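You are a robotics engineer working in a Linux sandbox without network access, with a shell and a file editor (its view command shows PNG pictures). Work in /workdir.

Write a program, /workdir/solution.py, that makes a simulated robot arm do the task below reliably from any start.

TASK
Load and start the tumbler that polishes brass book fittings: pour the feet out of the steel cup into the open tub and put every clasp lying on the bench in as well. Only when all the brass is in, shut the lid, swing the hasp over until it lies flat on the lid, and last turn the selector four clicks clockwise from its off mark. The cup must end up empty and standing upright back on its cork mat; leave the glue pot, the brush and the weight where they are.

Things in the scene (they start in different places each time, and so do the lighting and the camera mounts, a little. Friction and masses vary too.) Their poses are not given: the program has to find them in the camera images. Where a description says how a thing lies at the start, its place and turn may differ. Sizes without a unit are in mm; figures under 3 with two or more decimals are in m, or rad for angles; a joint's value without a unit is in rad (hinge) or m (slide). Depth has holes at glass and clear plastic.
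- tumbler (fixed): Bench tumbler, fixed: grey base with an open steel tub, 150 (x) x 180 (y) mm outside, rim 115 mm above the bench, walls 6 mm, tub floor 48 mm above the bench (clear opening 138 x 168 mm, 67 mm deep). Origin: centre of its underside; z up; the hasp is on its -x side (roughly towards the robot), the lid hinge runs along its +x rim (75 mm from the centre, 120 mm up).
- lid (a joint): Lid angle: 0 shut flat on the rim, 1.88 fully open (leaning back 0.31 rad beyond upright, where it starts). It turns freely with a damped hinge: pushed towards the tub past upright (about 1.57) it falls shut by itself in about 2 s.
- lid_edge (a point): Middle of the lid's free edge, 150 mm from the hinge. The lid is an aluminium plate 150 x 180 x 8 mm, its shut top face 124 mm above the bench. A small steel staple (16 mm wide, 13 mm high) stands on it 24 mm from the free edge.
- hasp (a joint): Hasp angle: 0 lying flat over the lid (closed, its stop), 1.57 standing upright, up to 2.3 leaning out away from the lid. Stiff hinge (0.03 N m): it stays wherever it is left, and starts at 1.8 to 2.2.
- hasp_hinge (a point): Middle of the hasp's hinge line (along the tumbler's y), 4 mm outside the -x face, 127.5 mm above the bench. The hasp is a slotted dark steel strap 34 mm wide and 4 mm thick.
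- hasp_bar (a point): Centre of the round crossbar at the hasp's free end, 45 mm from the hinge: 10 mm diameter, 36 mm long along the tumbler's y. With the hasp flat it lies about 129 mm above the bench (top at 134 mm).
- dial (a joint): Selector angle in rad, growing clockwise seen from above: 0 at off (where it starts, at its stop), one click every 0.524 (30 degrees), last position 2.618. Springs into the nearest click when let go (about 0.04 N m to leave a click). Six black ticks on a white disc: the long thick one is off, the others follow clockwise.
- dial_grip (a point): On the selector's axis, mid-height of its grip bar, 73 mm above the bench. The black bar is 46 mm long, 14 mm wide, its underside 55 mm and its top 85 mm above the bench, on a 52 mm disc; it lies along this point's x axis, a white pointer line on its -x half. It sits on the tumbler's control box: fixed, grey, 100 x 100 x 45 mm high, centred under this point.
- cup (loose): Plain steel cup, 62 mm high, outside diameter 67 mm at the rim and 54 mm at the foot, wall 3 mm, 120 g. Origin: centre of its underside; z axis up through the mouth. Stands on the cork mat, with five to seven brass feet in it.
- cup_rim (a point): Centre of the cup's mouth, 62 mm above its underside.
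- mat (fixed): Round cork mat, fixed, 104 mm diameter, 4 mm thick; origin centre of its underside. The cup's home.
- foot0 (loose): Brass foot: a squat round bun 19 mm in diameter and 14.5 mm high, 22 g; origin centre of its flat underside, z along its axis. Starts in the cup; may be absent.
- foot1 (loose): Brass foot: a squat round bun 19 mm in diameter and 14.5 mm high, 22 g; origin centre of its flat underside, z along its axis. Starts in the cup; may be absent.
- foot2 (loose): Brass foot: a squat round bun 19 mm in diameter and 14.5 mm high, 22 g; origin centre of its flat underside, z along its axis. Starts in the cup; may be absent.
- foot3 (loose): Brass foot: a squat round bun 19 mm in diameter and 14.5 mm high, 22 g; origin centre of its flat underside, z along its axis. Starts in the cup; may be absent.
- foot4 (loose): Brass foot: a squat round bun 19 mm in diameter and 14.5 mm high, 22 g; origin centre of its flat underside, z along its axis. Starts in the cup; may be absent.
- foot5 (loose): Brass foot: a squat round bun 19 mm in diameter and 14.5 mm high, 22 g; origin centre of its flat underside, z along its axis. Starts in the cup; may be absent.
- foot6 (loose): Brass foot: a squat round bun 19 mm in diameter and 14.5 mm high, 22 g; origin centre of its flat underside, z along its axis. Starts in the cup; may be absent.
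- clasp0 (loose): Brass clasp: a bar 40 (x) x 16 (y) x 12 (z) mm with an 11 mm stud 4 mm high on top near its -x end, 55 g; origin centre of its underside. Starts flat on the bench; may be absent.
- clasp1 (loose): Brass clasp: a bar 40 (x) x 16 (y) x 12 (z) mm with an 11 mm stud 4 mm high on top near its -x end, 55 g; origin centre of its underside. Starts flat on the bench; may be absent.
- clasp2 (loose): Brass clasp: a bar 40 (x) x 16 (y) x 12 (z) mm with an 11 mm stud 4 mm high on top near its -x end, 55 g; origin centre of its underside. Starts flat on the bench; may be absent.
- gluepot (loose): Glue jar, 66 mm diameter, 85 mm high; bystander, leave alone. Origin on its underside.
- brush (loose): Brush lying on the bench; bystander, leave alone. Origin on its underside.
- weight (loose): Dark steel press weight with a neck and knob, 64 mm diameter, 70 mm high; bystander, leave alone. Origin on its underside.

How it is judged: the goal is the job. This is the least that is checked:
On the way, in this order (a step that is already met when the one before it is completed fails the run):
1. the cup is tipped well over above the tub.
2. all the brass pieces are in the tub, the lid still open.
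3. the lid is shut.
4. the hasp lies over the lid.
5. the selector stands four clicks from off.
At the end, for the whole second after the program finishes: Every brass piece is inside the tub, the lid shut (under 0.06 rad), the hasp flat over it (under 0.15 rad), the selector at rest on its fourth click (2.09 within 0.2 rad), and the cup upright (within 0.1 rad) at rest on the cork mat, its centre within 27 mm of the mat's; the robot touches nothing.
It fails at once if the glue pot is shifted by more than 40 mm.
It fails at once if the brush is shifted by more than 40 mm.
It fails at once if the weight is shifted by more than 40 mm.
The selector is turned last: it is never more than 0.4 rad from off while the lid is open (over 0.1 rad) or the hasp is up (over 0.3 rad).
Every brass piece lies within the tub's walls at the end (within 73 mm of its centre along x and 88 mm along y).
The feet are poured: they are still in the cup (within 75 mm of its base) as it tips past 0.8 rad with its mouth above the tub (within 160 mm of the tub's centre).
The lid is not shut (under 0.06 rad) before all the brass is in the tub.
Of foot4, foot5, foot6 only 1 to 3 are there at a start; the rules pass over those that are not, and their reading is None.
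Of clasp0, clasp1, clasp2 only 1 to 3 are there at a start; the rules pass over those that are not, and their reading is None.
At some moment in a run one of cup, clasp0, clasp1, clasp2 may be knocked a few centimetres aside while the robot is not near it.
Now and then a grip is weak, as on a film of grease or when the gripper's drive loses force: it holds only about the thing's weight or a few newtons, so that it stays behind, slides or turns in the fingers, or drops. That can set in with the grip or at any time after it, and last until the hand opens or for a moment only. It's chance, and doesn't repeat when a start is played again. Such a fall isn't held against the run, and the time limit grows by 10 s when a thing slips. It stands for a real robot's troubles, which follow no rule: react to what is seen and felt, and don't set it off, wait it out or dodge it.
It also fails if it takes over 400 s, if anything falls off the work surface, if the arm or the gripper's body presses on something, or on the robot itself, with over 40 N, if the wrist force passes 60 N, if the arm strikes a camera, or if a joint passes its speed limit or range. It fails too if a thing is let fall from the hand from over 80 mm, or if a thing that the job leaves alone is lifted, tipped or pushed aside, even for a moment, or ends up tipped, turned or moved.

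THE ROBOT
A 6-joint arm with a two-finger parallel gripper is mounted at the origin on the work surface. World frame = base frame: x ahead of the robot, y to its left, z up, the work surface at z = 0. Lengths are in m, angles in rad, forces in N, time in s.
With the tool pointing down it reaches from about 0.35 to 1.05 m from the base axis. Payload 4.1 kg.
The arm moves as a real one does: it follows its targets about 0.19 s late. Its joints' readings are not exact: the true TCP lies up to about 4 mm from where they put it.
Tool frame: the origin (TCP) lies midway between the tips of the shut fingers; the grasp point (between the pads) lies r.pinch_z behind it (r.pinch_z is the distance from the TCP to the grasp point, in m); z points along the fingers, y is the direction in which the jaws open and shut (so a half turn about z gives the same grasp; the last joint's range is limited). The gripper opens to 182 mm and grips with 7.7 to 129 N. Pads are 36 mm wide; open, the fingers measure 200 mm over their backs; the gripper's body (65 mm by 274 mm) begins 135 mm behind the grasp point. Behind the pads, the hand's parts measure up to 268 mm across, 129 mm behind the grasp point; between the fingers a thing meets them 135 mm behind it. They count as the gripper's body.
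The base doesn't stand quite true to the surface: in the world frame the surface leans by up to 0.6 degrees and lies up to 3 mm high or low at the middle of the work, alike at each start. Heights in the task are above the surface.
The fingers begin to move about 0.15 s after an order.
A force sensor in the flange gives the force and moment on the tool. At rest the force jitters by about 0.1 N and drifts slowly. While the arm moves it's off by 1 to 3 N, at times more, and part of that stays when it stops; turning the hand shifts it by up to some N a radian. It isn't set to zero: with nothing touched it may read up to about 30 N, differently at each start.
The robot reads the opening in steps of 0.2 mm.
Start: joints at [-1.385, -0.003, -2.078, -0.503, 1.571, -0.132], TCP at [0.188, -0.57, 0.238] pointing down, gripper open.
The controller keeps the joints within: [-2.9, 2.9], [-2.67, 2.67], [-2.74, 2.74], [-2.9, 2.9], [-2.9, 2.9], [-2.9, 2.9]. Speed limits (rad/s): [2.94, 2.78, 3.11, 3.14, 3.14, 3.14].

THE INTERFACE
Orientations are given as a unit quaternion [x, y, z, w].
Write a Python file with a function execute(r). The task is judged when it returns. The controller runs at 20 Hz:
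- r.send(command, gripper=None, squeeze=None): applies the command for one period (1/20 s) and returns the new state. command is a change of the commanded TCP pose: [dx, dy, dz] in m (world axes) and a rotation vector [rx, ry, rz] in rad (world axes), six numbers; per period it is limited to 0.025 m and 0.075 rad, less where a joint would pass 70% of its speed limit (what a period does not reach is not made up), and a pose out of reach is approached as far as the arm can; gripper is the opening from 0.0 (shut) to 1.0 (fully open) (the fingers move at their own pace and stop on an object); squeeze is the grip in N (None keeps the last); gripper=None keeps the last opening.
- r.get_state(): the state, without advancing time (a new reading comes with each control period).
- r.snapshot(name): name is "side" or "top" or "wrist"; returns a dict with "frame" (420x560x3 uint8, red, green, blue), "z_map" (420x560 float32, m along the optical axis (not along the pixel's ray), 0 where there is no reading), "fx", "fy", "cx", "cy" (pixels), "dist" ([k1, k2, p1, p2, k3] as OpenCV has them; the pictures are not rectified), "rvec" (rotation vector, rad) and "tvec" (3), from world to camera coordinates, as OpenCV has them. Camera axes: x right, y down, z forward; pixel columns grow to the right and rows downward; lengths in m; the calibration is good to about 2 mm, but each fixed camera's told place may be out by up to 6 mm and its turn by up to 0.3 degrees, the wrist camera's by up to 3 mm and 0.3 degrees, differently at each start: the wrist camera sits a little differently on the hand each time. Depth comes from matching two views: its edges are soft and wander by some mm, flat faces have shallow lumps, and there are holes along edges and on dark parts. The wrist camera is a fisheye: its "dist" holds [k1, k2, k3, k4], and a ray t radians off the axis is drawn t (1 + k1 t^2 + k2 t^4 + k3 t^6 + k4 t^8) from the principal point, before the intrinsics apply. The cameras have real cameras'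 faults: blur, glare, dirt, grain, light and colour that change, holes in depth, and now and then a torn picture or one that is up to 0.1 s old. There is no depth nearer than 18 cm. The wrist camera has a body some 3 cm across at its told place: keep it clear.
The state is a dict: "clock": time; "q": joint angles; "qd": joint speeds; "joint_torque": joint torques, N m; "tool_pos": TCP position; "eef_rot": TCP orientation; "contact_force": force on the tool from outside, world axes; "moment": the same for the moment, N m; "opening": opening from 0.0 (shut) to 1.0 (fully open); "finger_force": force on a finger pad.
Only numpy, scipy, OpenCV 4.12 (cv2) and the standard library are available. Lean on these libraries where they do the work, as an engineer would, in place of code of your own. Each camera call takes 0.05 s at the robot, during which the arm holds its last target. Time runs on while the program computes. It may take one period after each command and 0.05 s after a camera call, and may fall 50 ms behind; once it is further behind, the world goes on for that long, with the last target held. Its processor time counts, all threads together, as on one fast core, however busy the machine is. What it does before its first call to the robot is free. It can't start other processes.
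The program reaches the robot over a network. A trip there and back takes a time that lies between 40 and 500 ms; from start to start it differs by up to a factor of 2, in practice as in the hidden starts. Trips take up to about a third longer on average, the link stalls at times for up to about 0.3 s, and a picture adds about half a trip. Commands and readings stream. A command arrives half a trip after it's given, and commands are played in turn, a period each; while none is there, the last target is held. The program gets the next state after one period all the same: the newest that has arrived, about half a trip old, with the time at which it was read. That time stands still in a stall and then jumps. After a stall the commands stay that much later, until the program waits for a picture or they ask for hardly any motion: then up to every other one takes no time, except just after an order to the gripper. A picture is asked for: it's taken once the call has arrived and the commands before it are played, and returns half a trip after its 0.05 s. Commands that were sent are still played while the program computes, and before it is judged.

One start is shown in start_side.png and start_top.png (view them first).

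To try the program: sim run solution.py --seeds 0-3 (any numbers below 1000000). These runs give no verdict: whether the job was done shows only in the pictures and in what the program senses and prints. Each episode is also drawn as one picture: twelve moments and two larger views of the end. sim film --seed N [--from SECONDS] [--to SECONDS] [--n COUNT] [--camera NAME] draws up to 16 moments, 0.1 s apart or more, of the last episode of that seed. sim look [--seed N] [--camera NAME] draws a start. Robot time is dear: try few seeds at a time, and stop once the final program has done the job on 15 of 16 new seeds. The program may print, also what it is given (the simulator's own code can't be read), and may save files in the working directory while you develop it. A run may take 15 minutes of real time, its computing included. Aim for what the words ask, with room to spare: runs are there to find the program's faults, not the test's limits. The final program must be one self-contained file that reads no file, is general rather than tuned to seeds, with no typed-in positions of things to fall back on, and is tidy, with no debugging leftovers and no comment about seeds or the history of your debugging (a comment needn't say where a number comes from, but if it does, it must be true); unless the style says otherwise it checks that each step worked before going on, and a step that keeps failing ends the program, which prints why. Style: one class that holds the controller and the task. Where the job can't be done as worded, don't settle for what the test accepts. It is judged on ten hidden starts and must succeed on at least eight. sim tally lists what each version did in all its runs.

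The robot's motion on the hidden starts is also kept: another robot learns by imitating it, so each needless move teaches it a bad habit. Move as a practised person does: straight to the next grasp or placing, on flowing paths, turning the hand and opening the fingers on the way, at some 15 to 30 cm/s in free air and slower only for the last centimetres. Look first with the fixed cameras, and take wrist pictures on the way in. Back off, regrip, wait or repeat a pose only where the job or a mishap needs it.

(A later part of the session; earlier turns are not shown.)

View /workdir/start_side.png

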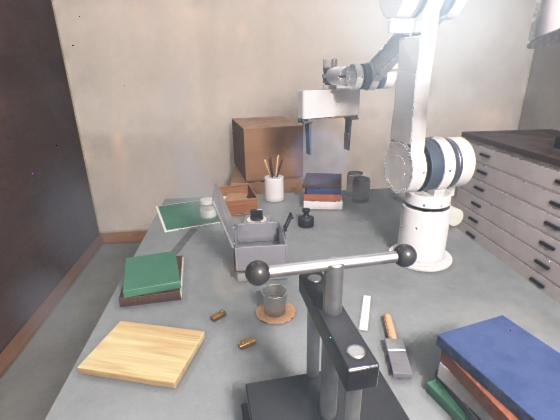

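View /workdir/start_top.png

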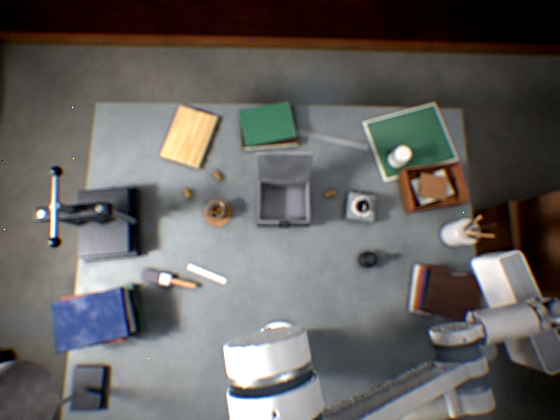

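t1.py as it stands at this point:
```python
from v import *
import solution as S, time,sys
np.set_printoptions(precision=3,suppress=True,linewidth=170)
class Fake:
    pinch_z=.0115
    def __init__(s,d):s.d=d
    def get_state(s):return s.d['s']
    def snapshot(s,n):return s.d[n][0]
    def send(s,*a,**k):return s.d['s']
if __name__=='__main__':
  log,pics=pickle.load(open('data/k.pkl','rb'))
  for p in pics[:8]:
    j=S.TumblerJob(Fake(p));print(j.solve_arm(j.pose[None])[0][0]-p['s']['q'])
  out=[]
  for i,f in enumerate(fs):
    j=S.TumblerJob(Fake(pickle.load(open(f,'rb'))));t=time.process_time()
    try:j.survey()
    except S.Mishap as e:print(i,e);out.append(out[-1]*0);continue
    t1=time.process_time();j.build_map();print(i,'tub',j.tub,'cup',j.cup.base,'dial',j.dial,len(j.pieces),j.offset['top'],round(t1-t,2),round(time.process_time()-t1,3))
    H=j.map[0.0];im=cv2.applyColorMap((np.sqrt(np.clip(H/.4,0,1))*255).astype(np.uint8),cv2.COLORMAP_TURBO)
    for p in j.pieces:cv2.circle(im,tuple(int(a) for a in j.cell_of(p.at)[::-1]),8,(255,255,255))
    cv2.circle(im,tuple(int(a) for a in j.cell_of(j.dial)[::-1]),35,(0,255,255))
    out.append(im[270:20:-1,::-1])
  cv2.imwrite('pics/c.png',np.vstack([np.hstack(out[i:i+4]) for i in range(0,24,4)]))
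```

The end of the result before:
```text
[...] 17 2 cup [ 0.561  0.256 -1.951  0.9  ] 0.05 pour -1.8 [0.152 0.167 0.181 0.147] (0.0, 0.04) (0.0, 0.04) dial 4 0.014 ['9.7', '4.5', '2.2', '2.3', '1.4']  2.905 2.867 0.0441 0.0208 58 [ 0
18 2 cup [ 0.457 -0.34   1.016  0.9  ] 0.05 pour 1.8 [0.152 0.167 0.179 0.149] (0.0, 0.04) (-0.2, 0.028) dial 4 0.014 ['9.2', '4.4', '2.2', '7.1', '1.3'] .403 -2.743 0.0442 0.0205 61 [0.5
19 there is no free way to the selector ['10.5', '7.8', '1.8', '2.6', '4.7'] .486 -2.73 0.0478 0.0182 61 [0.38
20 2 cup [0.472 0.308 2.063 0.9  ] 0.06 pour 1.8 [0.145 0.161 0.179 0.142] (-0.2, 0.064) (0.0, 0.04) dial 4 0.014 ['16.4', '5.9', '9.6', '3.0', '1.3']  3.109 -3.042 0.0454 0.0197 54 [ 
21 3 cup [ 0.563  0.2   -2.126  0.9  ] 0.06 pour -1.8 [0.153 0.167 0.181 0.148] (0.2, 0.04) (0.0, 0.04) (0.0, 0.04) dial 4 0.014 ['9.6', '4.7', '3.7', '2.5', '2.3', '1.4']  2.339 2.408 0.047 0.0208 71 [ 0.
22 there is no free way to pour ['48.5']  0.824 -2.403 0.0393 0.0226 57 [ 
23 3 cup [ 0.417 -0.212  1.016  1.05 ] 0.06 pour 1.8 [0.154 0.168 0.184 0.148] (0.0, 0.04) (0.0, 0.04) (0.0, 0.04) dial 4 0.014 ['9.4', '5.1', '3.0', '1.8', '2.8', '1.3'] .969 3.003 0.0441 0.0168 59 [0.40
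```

```bash
cd /workdir; cat > t3.py <<'E'
from t1 import *
import io,contextlib
for i in (0,13,22,20,1,2,8):
    j=S.TumblerJob(Fake(pickle.load(open(fs[i],'rb'))));o=io.StringIO()
    with contextlib.redirect_stdout(o): j.survey()
    j.build_map(cup=False);print(i,j.cup.base,j.tub,[p.at[:2] for p in j.pieces])
    for pitch in(.75,.9,1.05):
        poses=np.array([j.pose_with(j.cup.base+.031*S.UP,y,pitch,(0,0,-.0115)) for y in np.arange(-18,18)*np.pi/18])
        views=np.array([j.backed_off(p,.09,.03) for p in poses])
        for P in(poses,views):
          q,f,l=j.solve_arm(P);c=j.crowding(P,.092)
          fi=j.sink(j.placed(P,j.finger_points(.092)),0.)>.002;b=j.sink(j.placed(P,j.body_points()),0.)>0;a=j.sink(l,.032)>-.032
          print(pitch,' '.join('%2s'%(('6' if abs(q[k,5])>2.8 else 'K')+'.' if not f[k] else 'F' if fi[k] else 'B' if b[k] else 'A' if a[k] else int(c[k])) for k in range(36)))
    p=j.pose_with(j.cup.base+.031*S.UP,0,1.05,(0,0,-.0115))
    for c,P in j.pour_plans(j.held_cup(p)):print('  ',round(P[0,3]-j.tub[3],2),round(c,1),P[::3,2])
j=S.TumblerJob(Fake(pickle.load(open(fs[19],'rb'))));j.survey();print(j.dial,j.bar_yaw)
E
python3 t3.py
```

```text
0 [0.524 0.328 0.007] [ 0.527  0.099  0.001 -0.219] [array([0.625, 0.365])]
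0.75 6. 6. 6. 6. 6. 6.  B  B  B  B  A  A  B  B  B  B K. K. K. K. K. K. K. K. K. K.  B  B  B  B  A  B  B  B  B  B
0.75 6. 6. 6. 6. 6. 6. 6.  B  B  B  B  B  B  B  B  B  3 K. K. K. K. K. K. K. K. K. 31  B  B 42  B 42  B  B  B 6.
0.9 6. 6. 6. 6. 6. 6. 6.  B  B  B  B  B  B  B  B K. K. K. K. K. K. K. K. K. K. K. K.  B  B  B  B  B  B  B  B 6.
0.9 6. 6. 6. 6. 6. 6. 6.  B  B  B  B  B  B  B  B  B K. K. K. K. K. K. K. K. K. K. K.  B  B  B  B  B  B  B  B 6.
1.05 6. 6. 6. 6. 6. 6. 6. 6.  B  B  B  B  B  B  B K. K. K. K. K. K. K. K. K. K. K. K.  B  B  B  B  B  B  B 6. 6.
1.05 6. 6. 6. 6. 6. 6. 6. 6.  B  B  B  B  B  B  B 31 K. K. K. K. K. K. K. K. K. K. K.  B  B  F  B  B  F 6. 6. 6.
   1.57 6.8 [0.153 0.164 0.177 0.191 0.207 0.224 0.223]
   1.8 3.6 [0.153 0.16  0.167 0.174 0.182 0.191 0.147]
   2.0 2.8 [0.202 0.195 0.189 0.184 0.181 0.179 0.178]
   -1.3 7.9 [0.176 0.185 0.196 0.208 0.221 0.236 0.252]
   -1.57 6.7 [0.154 0.165 0.177 0.191 0.206 0.223 0.221]
13 [0.424 0.232 0.008] [ 0.561  0.004  0.004 -0.379] [array([ 0.515, -0.256]), array([0.586, 0.167]), array([0.458, 0.356])]
0.75 6. 6. 6. 6. 6. 6.  0  1 11 11  0  0  0  0 K. K. K. K. K. K. K. K. K. K. K. K. K. K. K.  B  B  B  B  B 31 6.
0.75 6. 6. 6. 6. 6. 6.  3  1 11 11  1  3  3  0  0 K. K. K. K. K. K. K. K. K. K. K. K.  0  0  0  0  0  0  0 6. 6.
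0.9 6. 6. 6. 6. 6. 6. 6. 11  A  A 11  0  0  0 K. K. K. K. K. K. K. K. K. K. K. K. K. K.  B  B  B  B  B  B 6. 6.
0.9 6. 6. 6. 6. 6. 6. 6.  B  B  B  B  B  3  0  0 K. K. K. K. K. K. K. K. K. K. K. K.  B  B  B  B  B 22 11 6. 6.
1.05 6. 6. 6. 6. 6. 6. 6. 6.  A  A 11 14  4  1 K. K. K. K. K. K. K. K. K. K. K. K. K. K.  B  B  B  B  B 6. 6. 6.
1.05 6. 6. 6. 6. 6. 6. 6. 6.  B  B  B  B  3  0  0 K. K. K. K. K. K. K. K. K. K. K. K.  F  B  B  F  B 6. 6. 6. 6.
   1.3 7.9 [0.155 0.169 0.183 0.199 0.216 0.235 0.254]
   1.57 7.9 [0.155 0.169 0.183 0.199 0.216 0.235 0.254]
   1.8 2.7 [0.155 0.162 0.168 0.171 0.176 0.182 0.149]
   2.0 2.8 [0.205 0.197 0.191 0.186 0.183 0.182 0.181]
   -1.3 7.8 [0.156 0.169 0.183 0.199 0.216 0.234 0.253]
   -1.57 7.8 [0.156 0.169 0.183 0.199 0.216 0.234 0.253]
22 [0.48  0.368 0.01 ] [0.542 0.021 0.006 0.535] [array([0.542, 0.306]), array([ 0.657, -0.194]), array([0.658, 0.245])]
0.75 6. 6. 6. 6. 6. 6. 6.  B  B  B  B  B  B  B  B  B K. K. K. K. K. K. K. K. K. K. K. 11 11 11  A 11 14  B  3  0
0.75 6. 6. 6. 6. 6. 6. 6.  F  F  B  B  F  F  B  B  B  0 K. K. K. K. K. K. K. K. K. K.  B 32 14 14 14 32 31 11  0
0.9 6. 6. 6. 6. 6. 6. 6. 6.  B  B  B  B  B  B  B  B K. K. K. K. K. K. K. K. K. K. K.  B 42  A  A  A  B  B 11 6.
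0.9 6. 6. 6. 6. 6. 6. 6. 6.  F  F  B  F  F  B  B  B  0 K. K. K. K. K. K. K. K. K. K.  B  B  B  B  B  B  B 31 6.
1.05 6. 6. 6. 6. 6. 6. 6. 6. 6.  B  B  B  B  B  B  B K. K. K. K. K. K. K. K. K. K. K.  B  B  A  B  B  B  B 6. 6.
1.05 6. 6. 6. 6. 6. 6. 6. 6. 6.  F  B  F  F  B  B  B  0 K. K. K. K. K. K. K. K. K. K.  B  B  B  B  B  B  B 6. 6.
   1.3 7.9 [0.158 0.179 0.194 0.207 0.223 0.239 0.257]
   -1.8 2.7 [0.158 0.165 0.171 0.174 0.178 0.184 0.151]
   -2.0 2.7 [0.2   0.194 0.189 0.185 0.183 0.183 0.183]
20 [0.476 0.3   0.001] [ 0.601  0.006 -0.005 -0.176] [array([ 0.534, -0.139]), array([0.652, 0.148])]
0.75 6. 6. 6. 6. 6. 6.  B 32 14  A  A 14 31  B  3 K. K. K. K. K. K. K. K. K. K. K. K.  1  1  0  0  0  0  0  0 6.
0.75 6. 6. 6. 6. 6. 6. 6.  B  B  B  B  B  B  B  3  0 K. K. K. K. K. K. K. K. K. K. K.  0  0  0  0  0  0  0  0 6.
0.9 6. 6. 6. 6. 6. 6. 6.  B  B  A  A  B  B  B  3 K. K. K. K. K. K. K. K. K. K. K. K. 11 11 11 12 42 11 31  3 6.
0.9 6. 6. 6. 6. 6. 6. 6.  B  B  B  B  B  B  B  3  0 K. K. K. K. K. K. K. K. K. K. K.  0  0  3  1 14 11  1 6. 6.
1.05 6. 6. 6. 6. 6. 6. 6. 6.  B  B  B  B  B  B  4 K. K. K. K. K. K. K. K. K. K. K. K.  A  A 42  B  B  B  B 6. 6.
1.05 6. 6. 6. 6. 6. 6. 6. 6. 6.  B  B  B  B  B  3  0 K. K. K. K. K. K. K. K. K. K. K. 32 32  B  B  B  A 6. 6. 6.
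   1.3 8.0 [0.147 0.16  0.175 0.19  0.208 0.227 0.247]
   1.57 6.8 [0.147 0.158 0.171 0.185 0.201 0.218 0.217]
   1.8 3.7 [0.147 0.154 0.161 0.168 0.177 0.185 0.141]
   2.0 2.7 [0.191 0.184 0.179 0.175 0.173 0.172 0.173]
   -1.3 7.8 [0.148 0.161 0.175 0.19  0.207 0.226 0.245]
   -1.57 6.6 [0.148 0.159 0.171 0.185 0.2   0.216 0.215]
   -1.8 3.5 [0.148 0.155 0.162 0.167 0.174 0.182 0.141]
   -2.0 2.7 [0.194 0.187 0.182 0.177 0.174 0.173 0.172]
1 [0.464 0.352 0.007] [ 0.522 -0.102  0.    -0.717] [array([0.483, 0.184])]
0.75 6. 6. 6. 6. 6. 6. 6.  B  B  B  B  B  B  B  B  B K. K. K. K. K. K. K. K. K. K. K.  0  0  0  0  0  0  0  0  0
0.75 6. 6. 6. 6. 6. 6. 6.  B  B  B  B  B  B  B  B 31  0 K. K. K. K. K. K. K. K. K. K.  0  0  0  0  0  0  0  0  0
0.9 6. 6. 6. 6. 6. 6. 6. 6.  B  B  B  B  B  B  B  B K. K. K. K. K. K. K. K. K. K. K. K.  0  0  0  0  0  0  0 6.
0.9 6. 6. 6. 6. 6. 6. 6. 6.  F  B  B  F  B  B  B  0  0 K. K. K. K. K. K. K. K. K. K.  0  0  0  0  0  0  0  0 6.
1.05 6. 6. 6. 6. 6. 6. 6. 6. 6.  B  B  B  B  B  B  B K. K. K. K. K. K. K. K. K. K. K. K.  1  0  0  0  0  0 6. 6.
1.05 6. 6. 6. 6. 6. 6. 6. 6. 6.  B  F  F  B  B  B  3  0 K. K. K. K. K. K. K. K. K. K. K.  0  0  0  0  0  0 6. 6.
   1.57 6.7 [0.152 0.164 0.176 0.19  0.205 0.222 0.228]
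   1.8 3.2 [0.152 0.159 0.165 0.17  0.177 0.184 0.146]
   2.0 2.6 [0.19  0.185 0.18  0.178 0.177 0.177 0.178]
   -1.3 7.8 [0.153 0.166 0.18  0.195 0.212 0.231 0.25 ]
   -1.57 6.6 [0.153 0.164 0.176 0.19  0.205 0.221 0.22 ]
2 [0.428 0.192 0.011] [ 0.522 -0.095  0.007 -0.21 ] [array([0.463, 0.36 ]), array([ 0.562, -0.32 ]), array([0.55 , 0.274])]
0.75 6. 6. 6. 6. 6. 6.  0  0  0  0  0  0  0 K. K. K. K. K. K. K. K. K. K. K. K. K. K. K.  1  1  0  1  1  3 6. 6.
0.75 6. 6. 6. 6. 6. 6.  0  0  1  1  0  0  0  0 K. K. K. K. K. K. K. K. K. K. K. K. K.  0  0  0  0  1  1  0 6. 6.
0.9 6. 6. 6. 6. 6. 6.  0  0 11 11  0  0  0 K. K. K. K. K. K. K. K. K. K. K. K. K. K. K. 14 14  B 22 42 6. 6. 6.
0.9 6. 6. 6. 6. 6. 6. 6. 14 11 11  4  B  0  0 K. K. K. K. K. K. K. K. K. K. K. K. K.  0  0  B 14 14 14 6. 6. 6.
1.05 6. 6. 6. 6. 6. 6. 6.  1 11 11  1  0  0 K. K. K. K. K. K. K. K. K. K. K. K. K. K. K.  B  B  B  B 6. 6. 6. 6.
1.05 6. 6. 6. 6. 6. 6. 6. 6.  A  A  B  B  0  0 K. K. K. K. K. K. K. K. K. K. K. K.  B  B  B  B  B  B 6. 6. 6. 6.
   1.3 7.9 [0.159 0.172 0.187 0.202 0.22  0.238 0.258]
   1.57 7.9 [0.159 0.173 0.187 0.203 0.22  0.238 0.258]
   1.8 2.7 [0.16  0.166 0.172 0.175 0.18  0.186 0.152]
   -1.3 7.9 [0.16  0.173 0.187 0.202 0.22  0.238 0.258]
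   -1.57 7.9 [0.16  0.173 0.187 0.202 0.22  0.238 0.258]
   -1.8 3.5 [0.16  0.176 0.179 0.182 0.188 0.194 0.152]
   -2.0 2.7 [0.206 0.199 0.193 0.189 0.186 0.185 0.184]
8 [0.472 0.256 0.008] [ 0.519 -0.095  0.002 -0.653] [array([0.497, 0.15 ]), array([ 0.517, -0.292]), array([0.588, 0.239])]
0.75 6. 6. 6. 6. 6. 6.  3  0 11  A  A  1  0  3  0 K. K. K. K. K. K. K. K. K. K. K. K. K.  0  0  0  0  0  0  0 6.
0.75 6. 6. 6. 6. 6. 6.  B  B 22 14 14 42  B 31  0 K. K. K. K. K. K. K. K. K. K. K. K.  0  0  0  0  0  0  0  0 6.
0.9 6. 6. 6. 6. 6. 6. 6. 12 11  A  A 11 31 31  0 K. K. K. K. K. K. K. K. K. K. K. K. K.  1  1  3  0  0  0 6. 6.
0.9 6. 6. 6. 6. 6. 6. 6.  B  B  B  B  B  B 31  0 K. K. K. K. K. K. K. K. K. K. K. K.  0  0  0  1  0  0  0 6. 6.
1.05 6. 6. 6. 6. 6. 6. 6. 6.  A  A  A 42  B 31  0 K. K. K. K. K. K. K. K. K. K. K. K.  A 14 22  4 31 11 6. 6. 6.
1.05 6. 6. 6. 6. 6. 6. 6. 6.  B  B  B  B  B 31  0 K. K. K. K. K. K. K. K. K. K. K. K. 32 32 42  A  1  0 6. 6. 6.
   1.57 6.7 [0.154 0.165 0.177 0.191 0.207 0.224 0.228]
   1.8 3.1 [0.154 0.16  0.166 0.171 0.177 0.184 0.147]
   2.0 2.7 [0.197 0.191 0.186 0.182 0.18  0.179 0.179]
   -1.3 7.8 [0.155 0.175 0.19  0.203 0.218 0.234 0.251]
   -1.57 6.6 [0.155 0.166 0.178 0.191 0.206 0.223 0.221]
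   bar [0.38  0.211] 0.486 -2.73 0.0478 0.0182 61 [0.38  0.212 0.002]
[0.38  0.211 0.001] 0.4858679748014105
```

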